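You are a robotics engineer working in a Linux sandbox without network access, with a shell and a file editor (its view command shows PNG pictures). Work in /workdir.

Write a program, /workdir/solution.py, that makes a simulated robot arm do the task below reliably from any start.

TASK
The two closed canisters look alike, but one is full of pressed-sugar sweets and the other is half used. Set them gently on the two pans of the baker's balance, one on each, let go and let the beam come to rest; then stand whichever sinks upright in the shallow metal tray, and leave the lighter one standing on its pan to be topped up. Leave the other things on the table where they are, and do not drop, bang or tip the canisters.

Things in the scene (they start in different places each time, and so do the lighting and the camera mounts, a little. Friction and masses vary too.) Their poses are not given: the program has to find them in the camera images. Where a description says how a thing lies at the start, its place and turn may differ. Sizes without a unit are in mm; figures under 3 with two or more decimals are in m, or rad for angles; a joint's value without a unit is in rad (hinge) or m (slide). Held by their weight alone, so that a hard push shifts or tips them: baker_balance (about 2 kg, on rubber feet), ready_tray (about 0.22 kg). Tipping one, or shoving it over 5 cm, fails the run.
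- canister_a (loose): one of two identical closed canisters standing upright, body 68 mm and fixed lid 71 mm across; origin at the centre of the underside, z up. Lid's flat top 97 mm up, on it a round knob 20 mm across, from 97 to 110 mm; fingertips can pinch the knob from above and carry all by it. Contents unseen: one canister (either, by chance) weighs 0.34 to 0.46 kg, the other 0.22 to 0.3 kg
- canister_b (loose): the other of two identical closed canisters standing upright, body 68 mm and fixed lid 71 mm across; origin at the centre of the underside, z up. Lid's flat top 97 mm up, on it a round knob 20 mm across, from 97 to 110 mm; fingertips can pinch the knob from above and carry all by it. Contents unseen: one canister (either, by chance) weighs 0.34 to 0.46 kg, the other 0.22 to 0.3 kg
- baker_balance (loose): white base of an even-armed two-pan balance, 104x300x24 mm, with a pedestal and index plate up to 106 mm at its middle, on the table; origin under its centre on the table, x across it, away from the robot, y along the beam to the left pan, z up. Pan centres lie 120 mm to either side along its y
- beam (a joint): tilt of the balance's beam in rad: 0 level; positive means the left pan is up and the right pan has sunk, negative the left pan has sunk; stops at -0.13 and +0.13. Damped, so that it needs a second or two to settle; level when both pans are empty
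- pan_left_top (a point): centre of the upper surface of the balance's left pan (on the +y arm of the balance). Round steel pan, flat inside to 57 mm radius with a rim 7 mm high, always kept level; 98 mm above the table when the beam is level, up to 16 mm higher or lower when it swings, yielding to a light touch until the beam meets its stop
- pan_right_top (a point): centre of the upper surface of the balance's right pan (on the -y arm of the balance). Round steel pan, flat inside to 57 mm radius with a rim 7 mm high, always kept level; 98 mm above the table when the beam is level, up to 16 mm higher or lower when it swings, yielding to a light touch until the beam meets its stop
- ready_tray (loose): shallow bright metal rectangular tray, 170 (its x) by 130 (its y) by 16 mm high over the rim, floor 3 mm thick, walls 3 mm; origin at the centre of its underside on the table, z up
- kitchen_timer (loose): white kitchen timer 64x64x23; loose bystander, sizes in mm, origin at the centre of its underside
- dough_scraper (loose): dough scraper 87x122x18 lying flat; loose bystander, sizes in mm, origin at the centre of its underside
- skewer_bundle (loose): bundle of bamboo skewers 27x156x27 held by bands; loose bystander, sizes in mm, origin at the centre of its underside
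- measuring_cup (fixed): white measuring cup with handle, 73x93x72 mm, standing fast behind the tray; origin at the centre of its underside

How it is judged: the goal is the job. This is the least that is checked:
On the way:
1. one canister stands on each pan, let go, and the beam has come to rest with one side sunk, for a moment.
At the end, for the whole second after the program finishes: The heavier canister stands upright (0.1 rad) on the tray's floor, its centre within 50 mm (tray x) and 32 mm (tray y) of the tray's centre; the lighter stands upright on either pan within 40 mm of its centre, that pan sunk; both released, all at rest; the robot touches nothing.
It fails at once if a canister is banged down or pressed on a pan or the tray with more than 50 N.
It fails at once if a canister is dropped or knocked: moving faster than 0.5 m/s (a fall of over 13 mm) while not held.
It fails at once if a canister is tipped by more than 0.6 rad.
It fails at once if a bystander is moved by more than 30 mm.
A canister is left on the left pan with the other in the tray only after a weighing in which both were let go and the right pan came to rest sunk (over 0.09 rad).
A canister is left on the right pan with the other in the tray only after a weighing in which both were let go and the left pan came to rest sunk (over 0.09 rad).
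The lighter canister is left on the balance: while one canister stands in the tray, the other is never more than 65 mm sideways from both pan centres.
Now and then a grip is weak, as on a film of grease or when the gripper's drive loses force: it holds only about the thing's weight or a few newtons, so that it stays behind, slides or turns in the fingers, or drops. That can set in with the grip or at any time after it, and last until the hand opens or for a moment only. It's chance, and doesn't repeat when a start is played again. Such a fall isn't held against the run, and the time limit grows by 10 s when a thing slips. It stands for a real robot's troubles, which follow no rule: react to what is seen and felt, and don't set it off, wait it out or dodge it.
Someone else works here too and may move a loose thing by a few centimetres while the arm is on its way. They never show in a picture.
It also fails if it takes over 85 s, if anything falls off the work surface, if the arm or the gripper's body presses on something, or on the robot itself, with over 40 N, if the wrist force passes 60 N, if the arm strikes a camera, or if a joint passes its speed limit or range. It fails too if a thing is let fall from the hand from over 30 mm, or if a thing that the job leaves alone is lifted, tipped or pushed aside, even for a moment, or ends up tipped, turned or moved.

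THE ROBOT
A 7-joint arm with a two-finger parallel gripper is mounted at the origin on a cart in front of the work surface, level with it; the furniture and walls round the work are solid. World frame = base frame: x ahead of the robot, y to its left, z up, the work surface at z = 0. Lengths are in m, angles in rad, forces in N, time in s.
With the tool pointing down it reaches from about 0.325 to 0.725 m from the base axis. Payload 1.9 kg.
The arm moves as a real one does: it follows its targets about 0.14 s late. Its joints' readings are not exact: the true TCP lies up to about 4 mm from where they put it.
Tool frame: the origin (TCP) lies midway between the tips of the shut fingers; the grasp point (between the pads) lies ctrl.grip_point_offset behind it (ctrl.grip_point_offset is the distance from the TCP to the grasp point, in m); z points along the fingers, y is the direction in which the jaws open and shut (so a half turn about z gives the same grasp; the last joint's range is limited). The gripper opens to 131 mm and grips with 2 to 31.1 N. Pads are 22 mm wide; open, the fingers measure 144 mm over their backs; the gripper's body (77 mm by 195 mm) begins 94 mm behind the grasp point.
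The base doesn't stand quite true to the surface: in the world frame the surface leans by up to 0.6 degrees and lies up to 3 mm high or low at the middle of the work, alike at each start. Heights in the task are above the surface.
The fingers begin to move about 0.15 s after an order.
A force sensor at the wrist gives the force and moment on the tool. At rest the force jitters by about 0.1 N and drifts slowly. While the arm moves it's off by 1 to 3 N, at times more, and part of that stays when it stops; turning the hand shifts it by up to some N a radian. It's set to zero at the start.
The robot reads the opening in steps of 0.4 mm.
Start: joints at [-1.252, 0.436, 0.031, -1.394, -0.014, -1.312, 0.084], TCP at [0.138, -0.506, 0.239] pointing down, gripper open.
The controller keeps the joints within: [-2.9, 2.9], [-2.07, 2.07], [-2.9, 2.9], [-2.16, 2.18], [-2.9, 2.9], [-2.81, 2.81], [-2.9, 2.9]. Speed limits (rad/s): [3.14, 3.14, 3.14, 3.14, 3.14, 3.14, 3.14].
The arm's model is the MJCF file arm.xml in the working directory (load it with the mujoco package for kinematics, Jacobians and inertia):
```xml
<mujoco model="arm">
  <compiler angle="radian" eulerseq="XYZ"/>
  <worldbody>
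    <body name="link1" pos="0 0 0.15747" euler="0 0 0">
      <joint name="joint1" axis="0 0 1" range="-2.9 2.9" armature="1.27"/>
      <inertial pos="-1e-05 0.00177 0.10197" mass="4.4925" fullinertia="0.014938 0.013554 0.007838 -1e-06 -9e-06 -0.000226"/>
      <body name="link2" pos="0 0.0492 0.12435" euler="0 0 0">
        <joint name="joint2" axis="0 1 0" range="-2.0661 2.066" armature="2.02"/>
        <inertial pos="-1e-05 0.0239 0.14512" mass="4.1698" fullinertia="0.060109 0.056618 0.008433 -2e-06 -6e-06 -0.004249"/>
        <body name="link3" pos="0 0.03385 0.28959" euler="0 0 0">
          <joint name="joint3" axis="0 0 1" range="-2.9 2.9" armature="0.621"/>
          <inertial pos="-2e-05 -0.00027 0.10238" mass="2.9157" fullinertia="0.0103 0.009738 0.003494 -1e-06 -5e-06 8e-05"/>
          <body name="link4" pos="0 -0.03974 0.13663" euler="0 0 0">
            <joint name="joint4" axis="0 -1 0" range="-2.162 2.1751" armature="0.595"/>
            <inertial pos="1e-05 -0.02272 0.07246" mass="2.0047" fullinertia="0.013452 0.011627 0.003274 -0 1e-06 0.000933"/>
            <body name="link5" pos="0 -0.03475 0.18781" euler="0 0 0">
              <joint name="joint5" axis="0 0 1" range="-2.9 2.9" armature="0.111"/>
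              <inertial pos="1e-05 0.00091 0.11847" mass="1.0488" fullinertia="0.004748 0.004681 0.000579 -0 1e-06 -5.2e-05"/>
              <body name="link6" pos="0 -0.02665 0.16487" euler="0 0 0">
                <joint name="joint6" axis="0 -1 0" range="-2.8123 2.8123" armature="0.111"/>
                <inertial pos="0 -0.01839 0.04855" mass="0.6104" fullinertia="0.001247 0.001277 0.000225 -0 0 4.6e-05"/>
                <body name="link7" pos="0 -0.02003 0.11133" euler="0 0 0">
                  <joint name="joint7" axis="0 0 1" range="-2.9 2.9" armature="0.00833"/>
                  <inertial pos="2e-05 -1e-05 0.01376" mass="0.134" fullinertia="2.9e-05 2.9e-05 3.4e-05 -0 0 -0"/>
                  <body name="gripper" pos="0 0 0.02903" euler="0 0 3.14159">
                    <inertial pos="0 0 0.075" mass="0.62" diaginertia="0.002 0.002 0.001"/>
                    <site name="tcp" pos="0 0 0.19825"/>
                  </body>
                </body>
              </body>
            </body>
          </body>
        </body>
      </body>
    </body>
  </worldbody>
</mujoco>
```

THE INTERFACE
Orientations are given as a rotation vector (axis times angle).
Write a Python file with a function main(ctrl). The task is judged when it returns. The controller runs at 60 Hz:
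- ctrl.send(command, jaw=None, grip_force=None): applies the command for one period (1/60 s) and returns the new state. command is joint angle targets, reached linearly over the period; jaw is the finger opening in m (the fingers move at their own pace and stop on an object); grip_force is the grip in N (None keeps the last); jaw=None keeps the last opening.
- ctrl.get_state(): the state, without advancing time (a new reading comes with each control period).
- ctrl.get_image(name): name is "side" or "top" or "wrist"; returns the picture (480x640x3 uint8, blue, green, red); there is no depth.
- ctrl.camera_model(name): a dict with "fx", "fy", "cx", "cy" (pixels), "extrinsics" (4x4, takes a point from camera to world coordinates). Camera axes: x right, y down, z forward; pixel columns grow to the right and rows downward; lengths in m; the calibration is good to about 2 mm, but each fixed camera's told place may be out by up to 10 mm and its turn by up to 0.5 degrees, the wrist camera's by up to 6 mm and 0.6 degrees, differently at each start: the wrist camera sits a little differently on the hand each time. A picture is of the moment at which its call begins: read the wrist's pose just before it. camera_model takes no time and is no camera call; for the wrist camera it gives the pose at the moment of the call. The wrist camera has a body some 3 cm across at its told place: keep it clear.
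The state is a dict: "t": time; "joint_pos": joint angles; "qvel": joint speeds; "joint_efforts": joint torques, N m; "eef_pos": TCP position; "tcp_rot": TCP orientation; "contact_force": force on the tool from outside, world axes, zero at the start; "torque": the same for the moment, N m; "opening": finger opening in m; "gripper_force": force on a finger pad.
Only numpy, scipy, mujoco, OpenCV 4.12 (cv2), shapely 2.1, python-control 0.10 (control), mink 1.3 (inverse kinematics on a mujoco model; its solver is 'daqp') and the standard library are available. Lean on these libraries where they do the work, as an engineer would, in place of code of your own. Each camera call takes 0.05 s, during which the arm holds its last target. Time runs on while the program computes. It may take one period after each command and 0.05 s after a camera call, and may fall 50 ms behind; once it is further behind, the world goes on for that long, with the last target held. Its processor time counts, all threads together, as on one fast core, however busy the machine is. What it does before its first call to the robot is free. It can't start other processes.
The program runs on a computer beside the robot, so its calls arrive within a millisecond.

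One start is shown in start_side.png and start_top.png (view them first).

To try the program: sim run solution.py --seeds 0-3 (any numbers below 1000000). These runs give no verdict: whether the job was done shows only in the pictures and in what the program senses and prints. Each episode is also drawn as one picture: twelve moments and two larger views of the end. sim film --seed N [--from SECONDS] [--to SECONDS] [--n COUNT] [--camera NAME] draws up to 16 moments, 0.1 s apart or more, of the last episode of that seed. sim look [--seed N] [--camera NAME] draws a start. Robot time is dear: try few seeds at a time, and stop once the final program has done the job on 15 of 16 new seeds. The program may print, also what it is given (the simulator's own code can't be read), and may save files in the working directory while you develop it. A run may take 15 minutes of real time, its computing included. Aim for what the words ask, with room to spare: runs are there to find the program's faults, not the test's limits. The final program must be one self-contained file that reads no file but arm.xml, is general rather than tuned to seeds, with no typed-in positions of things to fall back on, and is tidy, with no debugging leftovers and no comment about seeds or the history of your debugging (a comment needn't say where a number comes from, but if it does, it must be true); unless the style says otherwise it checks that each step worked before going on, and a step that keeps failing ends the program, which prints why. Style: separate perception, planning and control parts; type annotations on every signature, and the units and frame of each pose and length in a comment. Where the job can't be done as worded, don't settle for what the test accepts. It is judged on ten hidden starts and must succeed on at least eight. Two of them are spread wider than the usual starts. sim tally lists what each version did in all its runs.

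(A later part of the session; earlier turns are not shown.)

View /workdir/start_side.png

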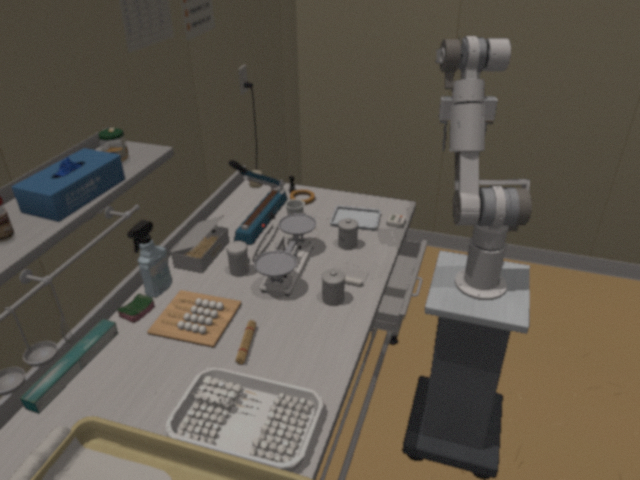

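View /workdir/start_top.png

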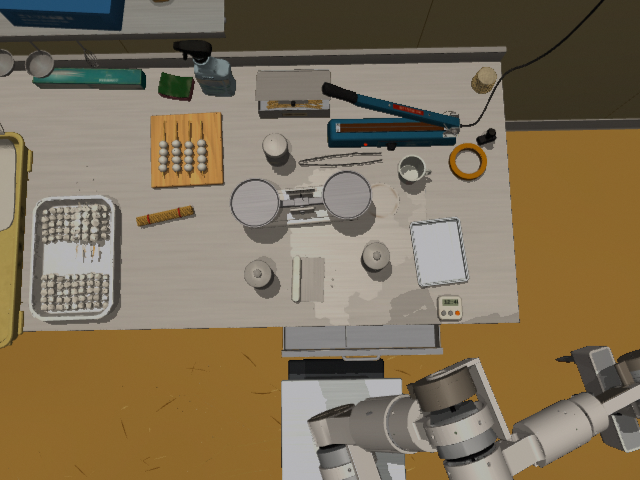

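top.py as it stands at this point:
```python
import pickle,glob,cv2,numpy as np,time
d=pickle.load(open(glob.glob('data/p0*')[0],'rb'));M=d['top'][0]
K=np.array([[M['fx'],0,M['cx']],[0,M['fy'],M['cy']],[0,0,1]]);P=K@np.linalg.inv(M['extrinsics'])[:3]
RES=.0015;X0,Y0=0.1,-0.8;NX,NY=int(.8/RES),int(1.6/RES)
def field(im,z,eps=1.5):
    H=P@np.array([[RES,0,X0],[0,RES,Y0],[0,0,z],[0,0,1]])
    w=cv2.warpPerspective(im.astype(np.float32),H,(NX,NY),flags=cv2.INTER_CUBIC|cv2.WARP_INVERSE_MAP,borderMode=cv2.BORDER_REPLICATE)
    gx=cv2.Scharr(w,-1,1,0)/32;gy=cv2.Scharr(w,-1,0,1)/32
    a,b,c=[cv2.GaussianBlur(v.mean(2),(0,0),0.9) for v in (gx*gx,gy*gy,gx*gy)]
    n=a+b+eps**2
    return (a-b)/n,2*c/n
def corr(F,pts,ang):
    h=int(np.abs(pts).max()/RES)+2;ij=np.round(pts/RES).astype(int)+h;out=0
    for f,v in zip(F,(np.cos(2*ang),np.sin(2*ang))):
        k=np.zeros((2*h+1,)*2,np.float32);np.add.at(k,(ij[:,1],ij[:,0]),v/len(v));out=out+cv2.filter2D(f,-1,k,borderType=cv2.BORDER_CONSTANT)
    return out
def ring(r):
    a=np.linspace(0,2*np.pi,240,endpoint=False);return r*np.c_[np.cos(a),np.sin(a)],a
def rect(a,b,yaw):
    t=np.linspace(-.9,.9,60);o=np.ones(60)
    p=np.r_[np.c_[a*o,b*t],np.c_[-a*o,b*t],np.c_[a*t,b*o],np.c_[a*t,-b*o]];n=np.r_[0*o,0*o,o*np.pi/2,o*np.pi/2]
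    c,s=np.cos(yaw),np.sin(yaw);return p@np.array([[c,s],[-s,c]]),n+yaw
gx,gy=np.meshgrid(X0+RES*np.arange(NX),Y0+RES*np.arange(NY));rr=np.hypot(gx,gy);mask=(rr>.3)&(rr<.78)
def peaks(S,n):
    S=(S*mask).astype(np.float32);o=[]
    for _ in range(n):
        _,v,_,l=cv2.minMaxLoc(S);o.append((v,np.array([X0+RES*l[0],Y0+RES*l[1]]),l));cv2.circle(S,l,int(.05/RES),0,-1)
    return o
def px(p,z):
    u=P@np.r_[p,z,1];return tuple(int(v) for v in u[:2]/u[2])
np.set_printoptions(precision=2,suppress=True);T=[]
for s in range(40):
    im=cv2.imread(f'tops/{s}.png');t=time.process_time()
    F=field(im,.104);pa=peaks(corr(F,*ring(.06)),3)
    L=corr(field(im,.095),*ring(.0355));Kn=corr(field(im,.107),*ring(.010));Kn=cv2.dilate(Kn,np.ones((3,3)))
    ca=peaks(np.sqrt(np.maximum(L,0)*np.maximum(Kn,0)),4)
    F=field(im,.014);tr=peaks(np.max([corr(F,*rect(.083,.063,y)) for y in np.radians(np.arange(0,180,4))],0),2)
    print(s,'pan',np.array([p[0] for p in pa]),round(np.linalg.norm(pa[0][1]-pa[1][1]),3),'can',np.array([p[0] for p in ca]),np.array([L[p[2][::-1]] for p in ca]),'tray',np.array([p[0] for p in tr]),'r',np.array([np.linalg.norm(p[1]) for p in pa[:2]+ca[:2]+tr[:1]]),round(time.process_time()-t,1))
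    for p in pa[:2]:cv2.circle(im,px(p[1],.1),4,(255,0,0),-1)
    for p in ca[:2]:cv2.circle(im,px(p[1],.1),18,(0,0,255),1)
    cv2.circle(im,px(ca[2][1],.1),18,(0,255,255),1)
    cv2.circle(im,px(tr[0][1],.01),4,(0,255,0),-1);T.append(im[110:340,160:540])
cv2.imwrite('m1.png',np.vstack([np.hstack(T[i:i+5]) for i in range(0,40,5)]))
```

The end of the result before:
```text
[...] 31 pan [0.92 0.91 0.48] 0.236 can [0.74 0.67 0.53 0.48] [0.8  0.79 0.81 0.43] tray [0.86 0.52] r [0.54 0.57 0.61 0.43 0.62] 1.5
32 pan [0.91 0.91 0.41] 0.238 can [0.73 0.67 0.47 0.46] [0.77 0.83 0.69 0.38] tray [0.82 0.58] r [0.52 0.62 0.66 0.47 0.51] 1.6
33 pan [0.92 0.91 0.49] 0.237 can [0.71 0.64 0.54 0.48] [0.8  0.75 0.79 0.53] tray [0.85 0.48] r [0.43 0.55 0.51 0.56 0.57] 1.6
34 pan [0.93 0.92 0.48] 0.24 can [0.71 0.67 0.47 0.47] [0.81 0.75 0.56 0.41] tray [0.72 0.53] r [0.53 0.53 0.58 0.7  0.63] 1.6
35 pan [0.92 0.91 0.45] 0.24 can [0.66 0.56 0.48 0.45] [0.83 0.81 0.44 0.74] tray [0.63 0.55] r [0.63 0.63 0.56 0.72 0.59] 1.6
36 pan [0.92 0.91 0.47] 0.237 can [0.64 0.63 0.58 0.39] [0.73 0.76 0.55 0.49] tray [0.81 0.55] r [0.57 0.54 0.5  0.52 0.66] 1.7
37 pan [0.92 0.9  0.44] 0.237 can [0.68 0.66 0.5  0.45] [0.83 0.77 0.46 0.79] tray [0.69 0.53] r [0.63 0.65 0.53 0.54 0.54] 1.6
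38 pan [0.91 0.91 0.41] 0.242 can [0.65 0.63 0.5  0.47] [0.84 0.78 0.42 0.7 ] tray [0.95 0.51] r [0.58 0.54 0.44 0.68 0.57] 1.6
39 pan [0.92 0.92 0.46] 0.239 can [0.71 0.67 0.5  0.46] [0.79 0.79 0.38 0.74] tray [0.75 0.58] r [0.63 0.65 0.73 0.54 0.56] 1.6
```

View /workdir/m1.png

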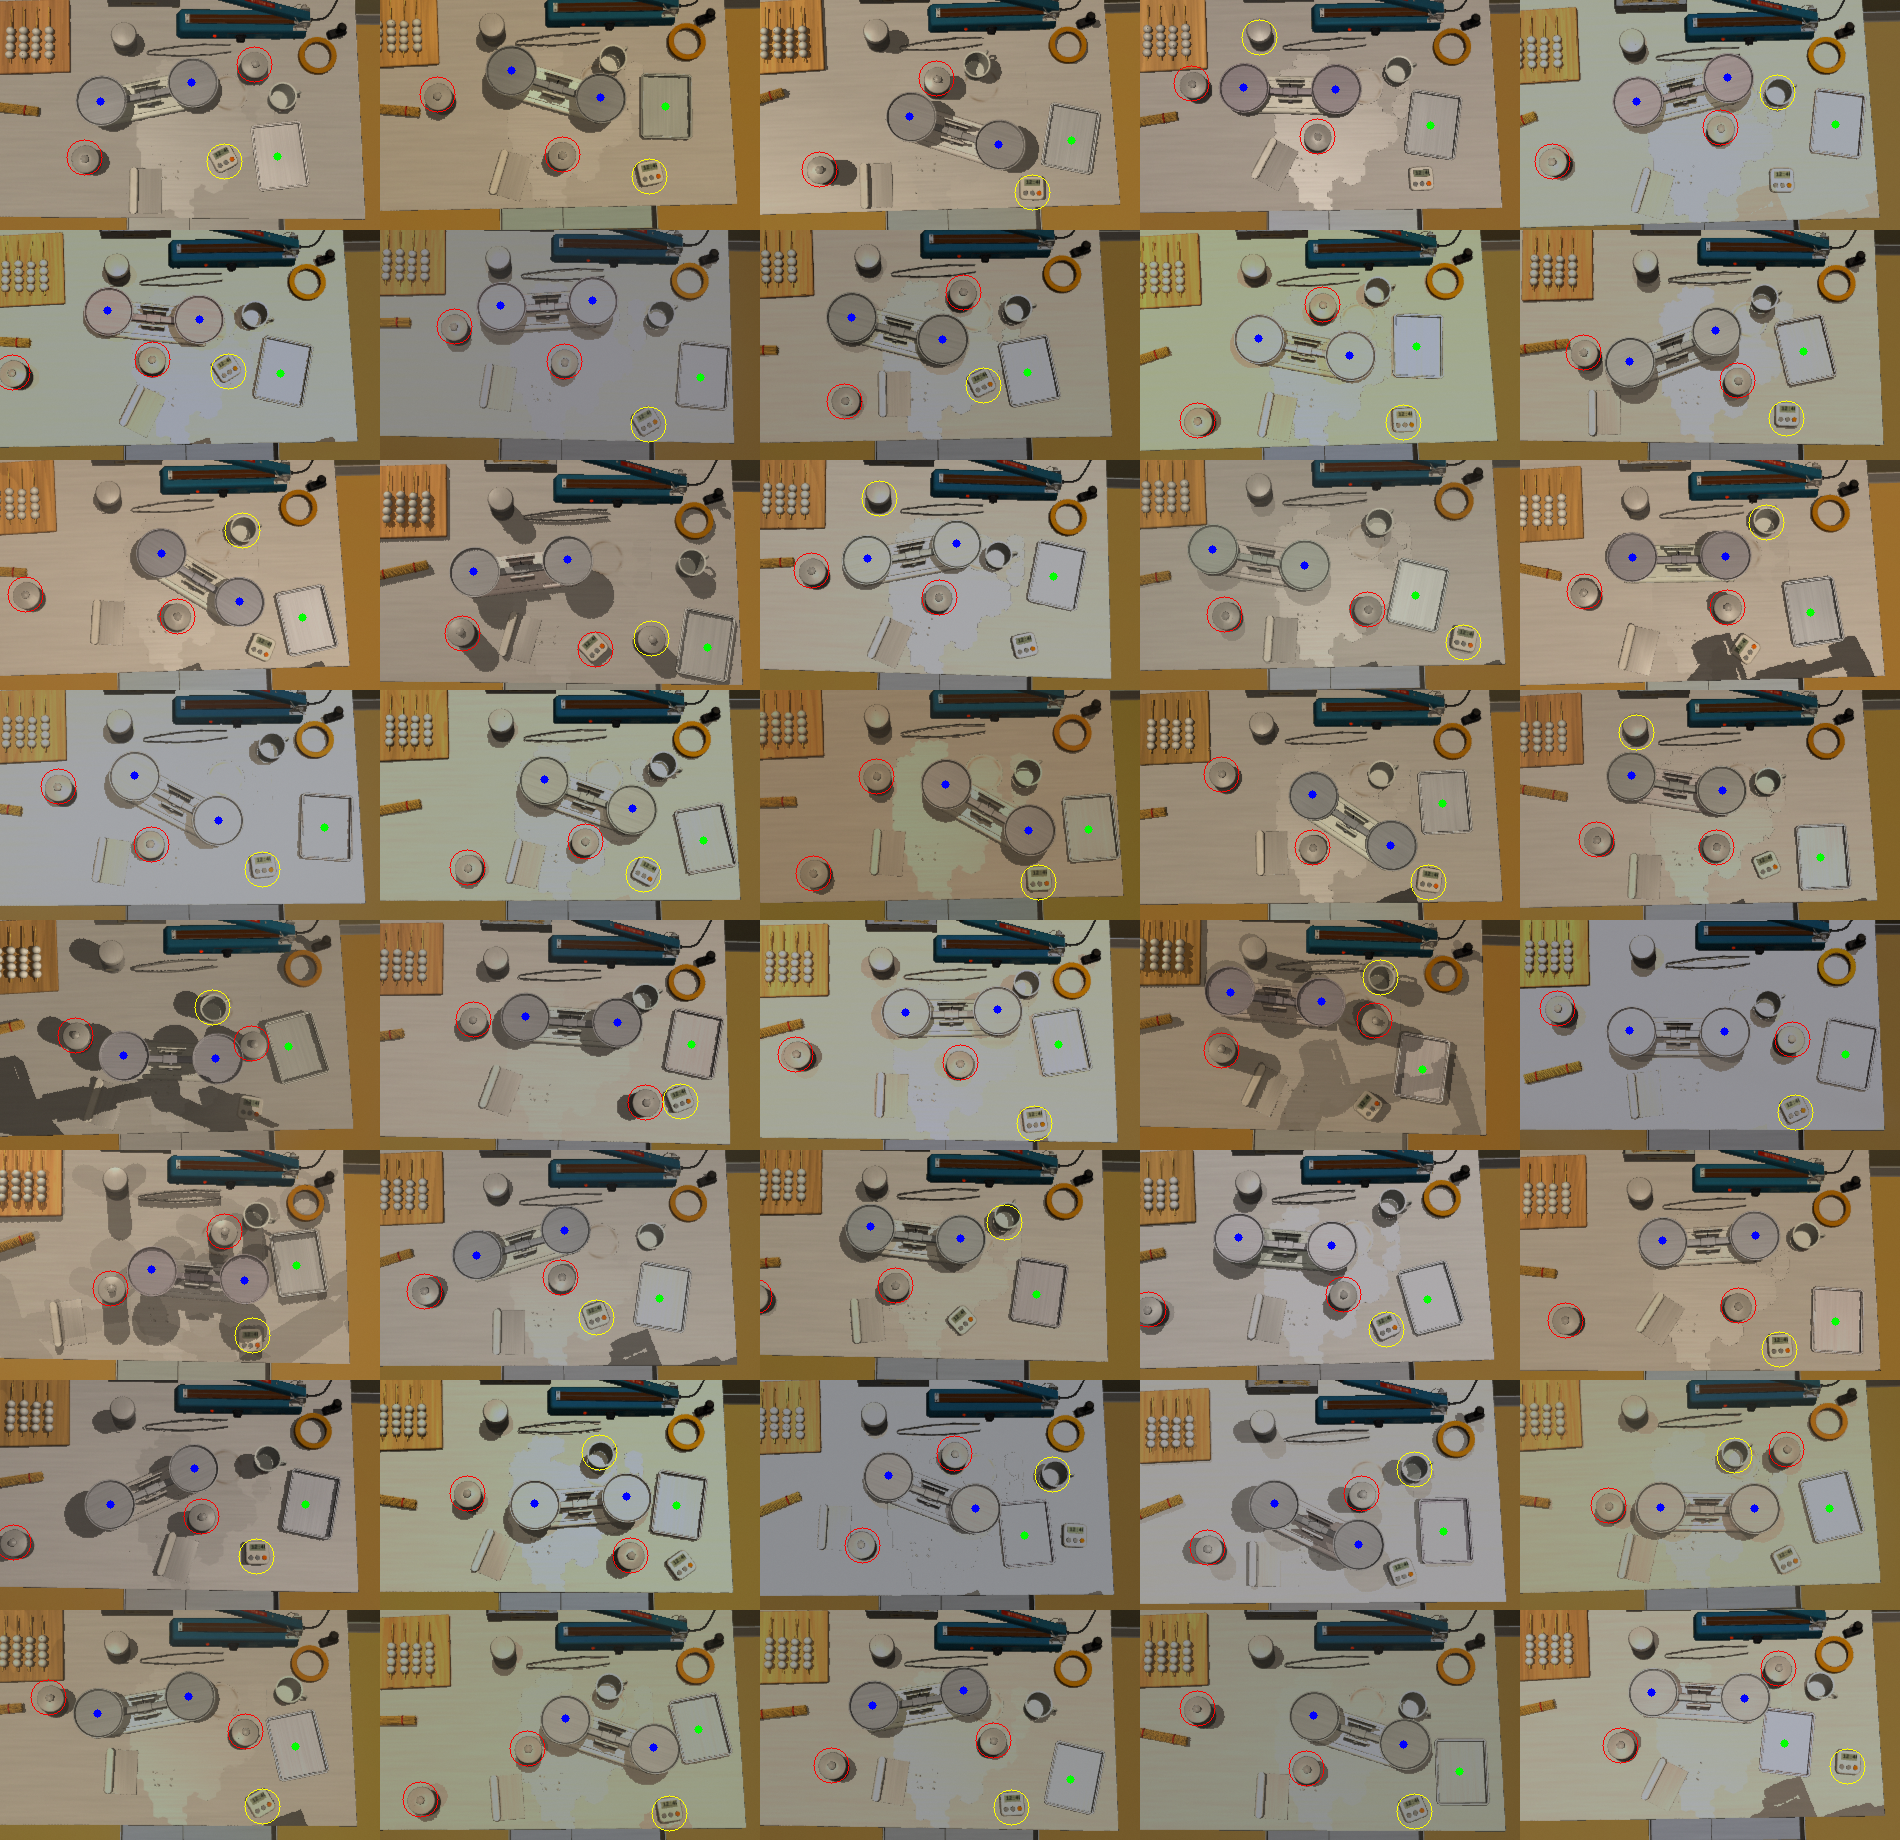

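```bash
cd /workdir; python - <<'E'
s=open('top.py').read()
head=s[:s.index('np.set_printoptions')]
open('toplib.py','w').write(head)
E
cat > top2.py <<'E'
from toplib import *
np.set_printoptions(precision=2,suppress=True)
def busy(im,z,eps):
    F=field(im,z,eps);m=np.hypot(*F)
    h=20;y,x=np.mgrid[-h:h+1,-h:h+1]*RES;r=np.hypot(x,y);k=((r>.018)&(r<.028)).astype(np.float32);return cv2.filter2D(m,-1,k/k.sum())
for s in range(40):
    im=cv2.imread(f'tops/{s}.png')
    L=corr(field(im,.095),*ring(.0355));Kn=corr(field(im,.107),*ring(.010));Kn=cv2.dilate(Kn,np.ones((3,3)));B=busy(im,.095,5)
    ca=peaks(np.sqrt(np.maximum(L,0)*np.maximum(Kn,0))*(1-B),4)
    ro=peaks(L,7)
    print(s,np.array([p[0] for p in ca]),np.array([B[p[2][::-1]] for p in ca]),np.array([p[0] for p in ro]))
E
python top2.py
cat > probe1.py <<'E'
import sys;sys.path.insert(0,'/workdir')
import numpy as np,pickle,time,mujoco,cv2
from scipy.spatial.transform import Rotation as R
import toplib as T
m=mujoco.MjModel.from_xml_path('arm.xml');d=mujoco.MjData(m)
def rot(y):return np.array([[np.cos(y),np.sin(y),0],[np.sin(y),-np.cos(y),0],[0,0,-1]])
def ik(q,p,y):
    q=q.copy()
    for _ in range(4):
        d.qpos[:]=q;mujoco.mj_kinematics(m,d);mujoco.mj_comPos(m,d);J=np.zeros((6,7));mujoco.mj_jacSite(m,d,J[:3],J[3:],0)
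        e=np.r_[p-d.site_xpos[0],R.from_matrix(rot(y)@d.site_xmat[0].reshape(3,3).T).as_rotvec()];J[:,2]=0
        q+=J.T@np.linalg.solve(J@J.T+1e-4*np.eye(6),e)
    return q
def main(ctrl):
    np.set_printoptions(precision=4,suppress=True)
    log=[];ims=[]
    def snap(n,tag):
        s=ctrl.get_state();M=ctrl.camera_model(n);ims.append((tag,n,s,M,ctrl.get_image(n)));return M,ims[-1][-1]
    M,im=snap('top','start')
    T.P=np.array([[M['fx'],0,M['cx']],[0,M['fy'],M['cy']],[0,0,1]])@np.linalg.inv(M['extrinsics'])[:3]
    pa=T.peaks(T.corr(T.field(im,.104),*T.ring(.06)),2)
    L=T.corr(T.field(im,.095),*T.ring(.0355));K=cv2.dilate(T.corr(T.field(im,.107),*T.ring(.01)),np.ones((3,3)));ca=T.peaks(np.sqrt(np.maximum(L,0)*np.maximum(K,0)),2)
    F=T.field(im,.014);tr=T.peaks(np.max([T.corr(F,*T.rect(.083,.063,y)) for y in np.radians(np.arange(-40,40,4))],0),1)
    s=ctrl.get_state();S=dict(q=s['joint_pos'].copy(),p=s['eef_pos'].copy(),y=-1.303)
    def go(p,y,dur,wait=.6,**k):
        p=np.array(p);n=int(dur*60)
        for i in range(1,n+1+int(wait*60)):
            u=min(i/n,1);u=u**3*(10-15*u+6*u*u);pp=S['p']+u*(p-S['p']);S['q']=ik(S['q'],pp,S['y']+u*(y-S['y']));s=ctrl.send(S['q'],**k);log.append((pp,S['q'],s))
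        S['p'],S['y']=p,y;print(round(s['t'],2),p,s['eef_pos']-p,s['contact_force'],s['opening'],s['gripper_force'])
    az=lambda p:np.arctan2(p[1],p[0])
    p=tr[0][1];go([*p,.2],az(p),1.8,jaw=.131);snap('wrist','tray')
    for x in sorted(pa,key=lambda x:x[1][1]):
        p=x[1];go([*p,.2],az(p),1.5);snap('wrist','pan')
    for x in ca:
        p=x[1];go([*p,.15],az(p),2);snap('wrist','can')
    go([*p,.15],az(p)+1.5,1.5);snap('wrist','can');go([*p,.15],az(p)-1.5,2.4);snap('wrist','can');snap('side','s');snap('top','t')
    go([*p,.15],az(p)-1.5,.1,1.,jaw=.071);snap('wrist','can')
    pickle.dump((log,ims),open(f'data/p1_{time.time():.2f}.pkl','wb'))
E
sim run probe1.py --seeds 4; sim run probe1.py --seeds 20; sim run probe1.py --seeds 23
cat > v1.py <<'E'
import pickle,glob,cv2,numpy as np
for k,f in enumerate(sorted(glob.glob('data/p1*'))):
    log,ims=pickle.load(open(f,'rb'));I=[i[-1] for i in ims[1:] if i[1]!='top']
    cv2.imwrite(f'm{k+1}.png',np.vstack([np.hstack(I[i:i+3]) for i in (0,3,6)]))
E
python v1.py
```

View /workdir/m1.png

View /workdir/m2.png

```text
0 [0.55 0.55 0.31 0.29] [0.08 0.08 0.3  0.28] [0.89 0.83 0.78 0.68 0.56 0.54 0.41]
1 [0.61 0.55 0.27 0.26] [0.03 0.05 0.24 0.07] [0.89 0.83 0.79 0.62 0.43 0.4  0.38]
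2 [0.58 0.51 0.27 0.25] [0.13 0.13 0.29 0.43] [0.88 0.8  0.79 0.69 0.49 0.45 0.42]
3 [0.62 0.57 0.39 0.32] [0.13 0.11 0.35 0.27] [0.9  0.87 0.82 0.68 0.63 0.47 0.44]
4 [0.61 0.59 0.33 0.29] [0.05 0.05 0.29 0.27] [0.91 0.88 0.8  0.8  0.78 0.65 0.38]
5 [0.65 0.61 0.33 0.31] [0.06 0.07 0.3  0.36] [0.84 0.82 0.8  0.78 0.64 0.6  0.49]
6 [0.61 0.58 0.24 0.21] [0.05 0.05 0.3  0.32] [0.8  0.79 0.79 0.65 0.62 0.42 0.4 ]
7 [0.68 0.61 0.33 0.2 ] [0.07 0.06 0.26 0.27] [0.89 0.84 0.82 0.64 0.47 0.44 0.42]
8 [0.63 0.61 0.35 0.29] [0.06 0.07 0.28 0.32] [0.86 0.85 0.82 0.81 0.66 0.57 0.5 ]
9 [0.63 0.53 0.29 0.27] [0.09 0.08 0.26 0.35] [0.84 0.83 0.79 0.72 0.61 0.54 0.48]
10 [0.6  0.56 0.33 0.31] [0.09 0.08 0.34 0.28] [0.89 0.88 0.85 0.74 0.65 0.54 0.47]
11 [0.48 0.43 0.31 0.25] [0.06 0.21 0.27 0.23] [0.94 0.88 0.79 0.74 0.71 0.55 0.54]
12 [0.58 0.5  0.34 0.3 ] [0.11 0.08 0.28 0.35] [0.91 0.84 0.82 0.78 0.63 0.61 0.41]
13 [0.64 0.62 0.31 0.23] [0.09 0.09 0.28 0.22] [0.91 0.85 0.84 0.67 0.46 0.4  0.39]
14 [0.55 0.54 0.33 0.31] [0.12 0.11 0.33 0.3 ] [0.87 0.85 0.84 0.76 0.72 0.51 0.47]
15 [0.65 0.57 0.27 0.23] [0.06 0.08 0.25 0.45] [0.86 0.85 0.83 0.63 0.58 0.49 0.42]
16 [0.65 0.63 0.31 0.2 ] [0.06 0.05 0.28 0.11] [0.86 0.84 0.82 0.63 0.56 0.44 0.44]
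17 [0.62 0.61 0.26 0.24] [0.05 0.05 0.35 0.18] [0.87 0.82 0.81 0.66 0.44 0.42 0.4 ]
18 [0.63 0.61 0.32 0.32] [0.09 0.08 0.29 0.28] [0.86 0.82 0.81 0.65 0.57 0.54 0.44]
19 [0.62 0.59 0.35 0.31] [0.09 0.07 0.27 0.31] [0.85 0.84 0.83 0.77 0.61 0.6  0.46]
20 [0.5  0.45 0.27 0.24] [0.1  0.15 0.27 0.31] [0.9  0.83 0.71 0.65 0.61 0.55 0.48]
21 [0.7  0.66 0.31 0.28] [0.05 0.08 0.29 0.22] [0.91 0.81 0.81 0.8  0.68 0.57 0.41]
22 [0.63 0.59 0.31 0.23] [0.07 0.07 0.29 0.4 ] [0.93 0.84 0.84 0.77 0.75 0.64 0.43]
23 [0.56 0.52 0.33 0.29] [0.1  0.12 0.29 0.44] [0.91 0.89 0.85 0.72 0.56 0.48 0.46]
24 [0.65 0.58 0.23 0.23] [0.03 0.03 0.3  0.31] [0.85 0.76 0.75 0.64 0.48 0.43 0.41]
25 [0.49 0.42 0.28 0.26] [0.16 0.18 0.31 0.24] [0.86 0.81 0.78 0.78 0.63 0.54 0.52]
26 [0.61 0.61 0.33 0.31] [0.09 0.1  0.3  0.31] [0.84 0.83 0.83 0.81 0.64 0.56 0.44]
27 [0.58 0.58 0.26 0.22] [0.04 0.05 0.29 0.3 ] [0.85 0.83 0.83 0.82 0.64 0.44 0.4 ]
28 [0.67 0.57 0.32 0.31] [0.1  0.08 0.29 0.25] [0.85 0.83 0.79 0.77 0.62 0.54 0.45]
29 [0.6  0.59 0.35 0.31] [0.06 0.05 0.28 0.33] [0.92 0.86 0.83 0.82 0.78 0.63 0.42]
30 [0.6  0.52 0.26 0.24] [0.07 0.09 0.13 0.23] [0.83 0.83 0.81 0.63 0.63 0.62 0.45]
31 [0.66 0.59 0.37 0.29] [0.11 0.13 0.3  0.26] [0.84 0.82 0.81 0.81 0.64 0.52 0.48]
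32 [0.7  0.6  0.3  0.26] [0.03 0.06 0.35 0.25] [0.83 0.83 0.79 0.79 0.66 0.58 0.49]
33 [0.67 0.6  0.29 0.25] [0.06 0.05 0.44 0.21] [0.9  0.83 0.83 0.78 0.74 0.63 0.52]
34 [0.67 0.63 0.24 0.22] [0.06 0.06 0.5  0.35] [0.88 0.83 0.8  0.63 0.43 0.42 0.39]
35 [0.6  0.53 0.3  0.27] [0.08 0.06 0.28 0.32] [0.86 0.85 0.81 0.8  0.61 0.5  0.48]
36 [0.61 0.6  0.3  0.24] [0.04 0.04 0.24 0.32] [0.81 0.81 0.78 0.74 0.73 0.68 0.44]
37 [0.64 0.62 0.32 0.28] [0.06 0.07 0.27 0.32] [0.93 0.85 0.84 0.8  0.64 0.56 0.43]
38 [0.62 0.59 0.31 0.29] [0.04 0.06 0.29 0.23] [0.87 0.86 0.82 0.78 0.67 0.63 0.4 ]
39 [0.66 0.62 0.28 0.27] [0.07 0.07 0.33 0.28] [0.84 0.82 0.81 0.7  0.53 0.45 0.39]
seed 4: ran (20.93 s, 1.08 s of it while the program computed)
  peaks (forces smoothed over 0.04 s; joint_speed as a share of its limit): {'wrist_N': 0.81, 'joint_speed': 0.74}
  printed:
    3.53 [ 0.526 -0.371  0.2  ] [-0.0001 -0.0001  0.    ] [ 1.7507 -0.819   0.3649] 0.130808 0.0
    5.68 [ 0.643  -0.0785  0.2   ] [-0.     -0.0002  0.    ] [ 3.0006 -0.8182  0.1228] 0.130808 0.0
    7.83 [0.5905 0.1555 0.2   ] [ 0.0001 -0.0003  0.    ] [ 4.2677 -0.6428 -0.1555] 0.130808 0.0
    10.48 [ 0.5155 -0.0545  0.15  ] [0.0001 0.0001 0.    ] [ 2.9883 -1.0119  0.2258] 0.130808 0.0
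    13.13 [0.445  0.3685 0.15  ] [ 0.     -0.0002 -0.    ] [ 4.5884 -0.025   0.145 ] 0.130808 0.0
    15.28 [0.445  0.3685 0.15  ] [ 0.     -0.0001 -0.    ] [4.2211 3.5402 0.341 ] 0.130808 0.0
    18.33 [0.445  0.3685 0.15  ] [ 0.0001 -0.      0.0001] [ 1.3778 -0.8339  0.0239] 0.130808 0.0
    19.58 [0.445  0.3685 0.15  ] [ 0.0001 -0.      0.    ] [ 1.3218 -1.0627  0.0477] 0.07092 0.0
seed 4 drawn, picture: /workdir/pics/film_2_4.png
1 run
seed 20: ran (20.73 s, 0.88 s of it while the program computed)
  peaks (forces smoothed over 0.04 s; joint_speed as a share of its limit): {'wrist_N': 0.81, 'joint_speed': 0.74}; upsets: ['baker_balance was moved 26 mm at 4.4 s']
  printed:
    3.33 [ 0.5155 -0.3365  0.2   ] [-0.0001 -0.      0.    ] [-2.575  -1.6521  0.4022] 0.130808 0.0
    5.48 [ 0.472 -0.113  0.2  ] [-0.     -0.0002 -0.    ] [-3.4026 -3.3856  0.3156] 0.130808 0.0
    7.63 [0.484 0.127 0.2  ] [-0.     -0.0001  0.    ] [-3.2752 -5.1124 -0.1884] 0.130808 0.0
    10.28 [0.538 0.247 0.15 ] [ 0.     -0.0001  0.    ] [-2.8833 -5.907   0.111 ] 0.130808 0.0
    12.93 [ 0.508  -0.2075  0.15  ] [0.     0.0002 0.    ] [-3.1229 -2.3759  0.0711] 0.130808 0.0
    15.08 [ 0.508  -0.2075  0.15  ] [0. 0. 0.] [-1.0687 -7.7989  0.121 ] 0.130808 0.0
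    18.13 [ 0.508  -0.2075  0.15  ] [ 0. -0.  0.] [ 2.4533 -0.0205  0.2363] 0.130808 0.0
    19.38 [ 0.508  -0.2075  0.15  ] [ 0. -0.  0.] [ 2.3556  0.0647 -0.0965] 0.07092 0.0
seed 20 drawn, picture: /workdir/pics/film_3_20.png
1 run
seed 23: ran (20.78 s, 0.93 s of it while the program computed)
  peaks (forces smoothed over 0.04 s; joint_speed as a share of its limit): {'wrist_N': 0.81, 'joint_speed': 0.74}; upsets: ['baker_balance was moved 27 mm at 4.5 s']
  printed:
    3.38 [ 0.4615 -0.3005  0.2   ] [-0.0001 -0.0002  0.    ] [-1.9498  2.777   0.0328] 0.130808 0.0
    5.53 [ 0.619  -0.0245  0.2   ] [-0.0001 -0.0002  0.    ] [-4.0205  3.4149 -0.1886] 0.130808 0.0
    7.68 [0.643 0.214 0.2  ] [ 0.     -0.0002 -0.    ] [-5.3147  2.9368  0.0691] 0.130808 0.0
    10.33 [ 0.574 -0.164  0.15 ] [0.     0.0002 0.    ] [-2.8828  2.8621 -0.0562] 0.130808 0.0
    12.98 [0.49  0.232 0.15 ] [ 0.     -0.0001  0.    ] [-5.8907  2.9513 -0.0565] 0.130808 0.0
    15.13 [0.49  0.232 0.15 ] [-0.  0.  0.] [-8.2323 -2.4658  0.0793] 0.130808 0.0
    18.18 [0.49  0.232 0.15 ] [-0. -0. -0.] [-0.4577  0.7932  0.2171] 0.130808 0.0
    19.43 [0.49  0.232 0.15 ] [ 0.0001 -0.      0.    ] [-0.4412  0.9717  0.2145] 0.07092 0.0
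seed 23 drawn, picture: /workdir/pics/film_4_23.png
1 run
```

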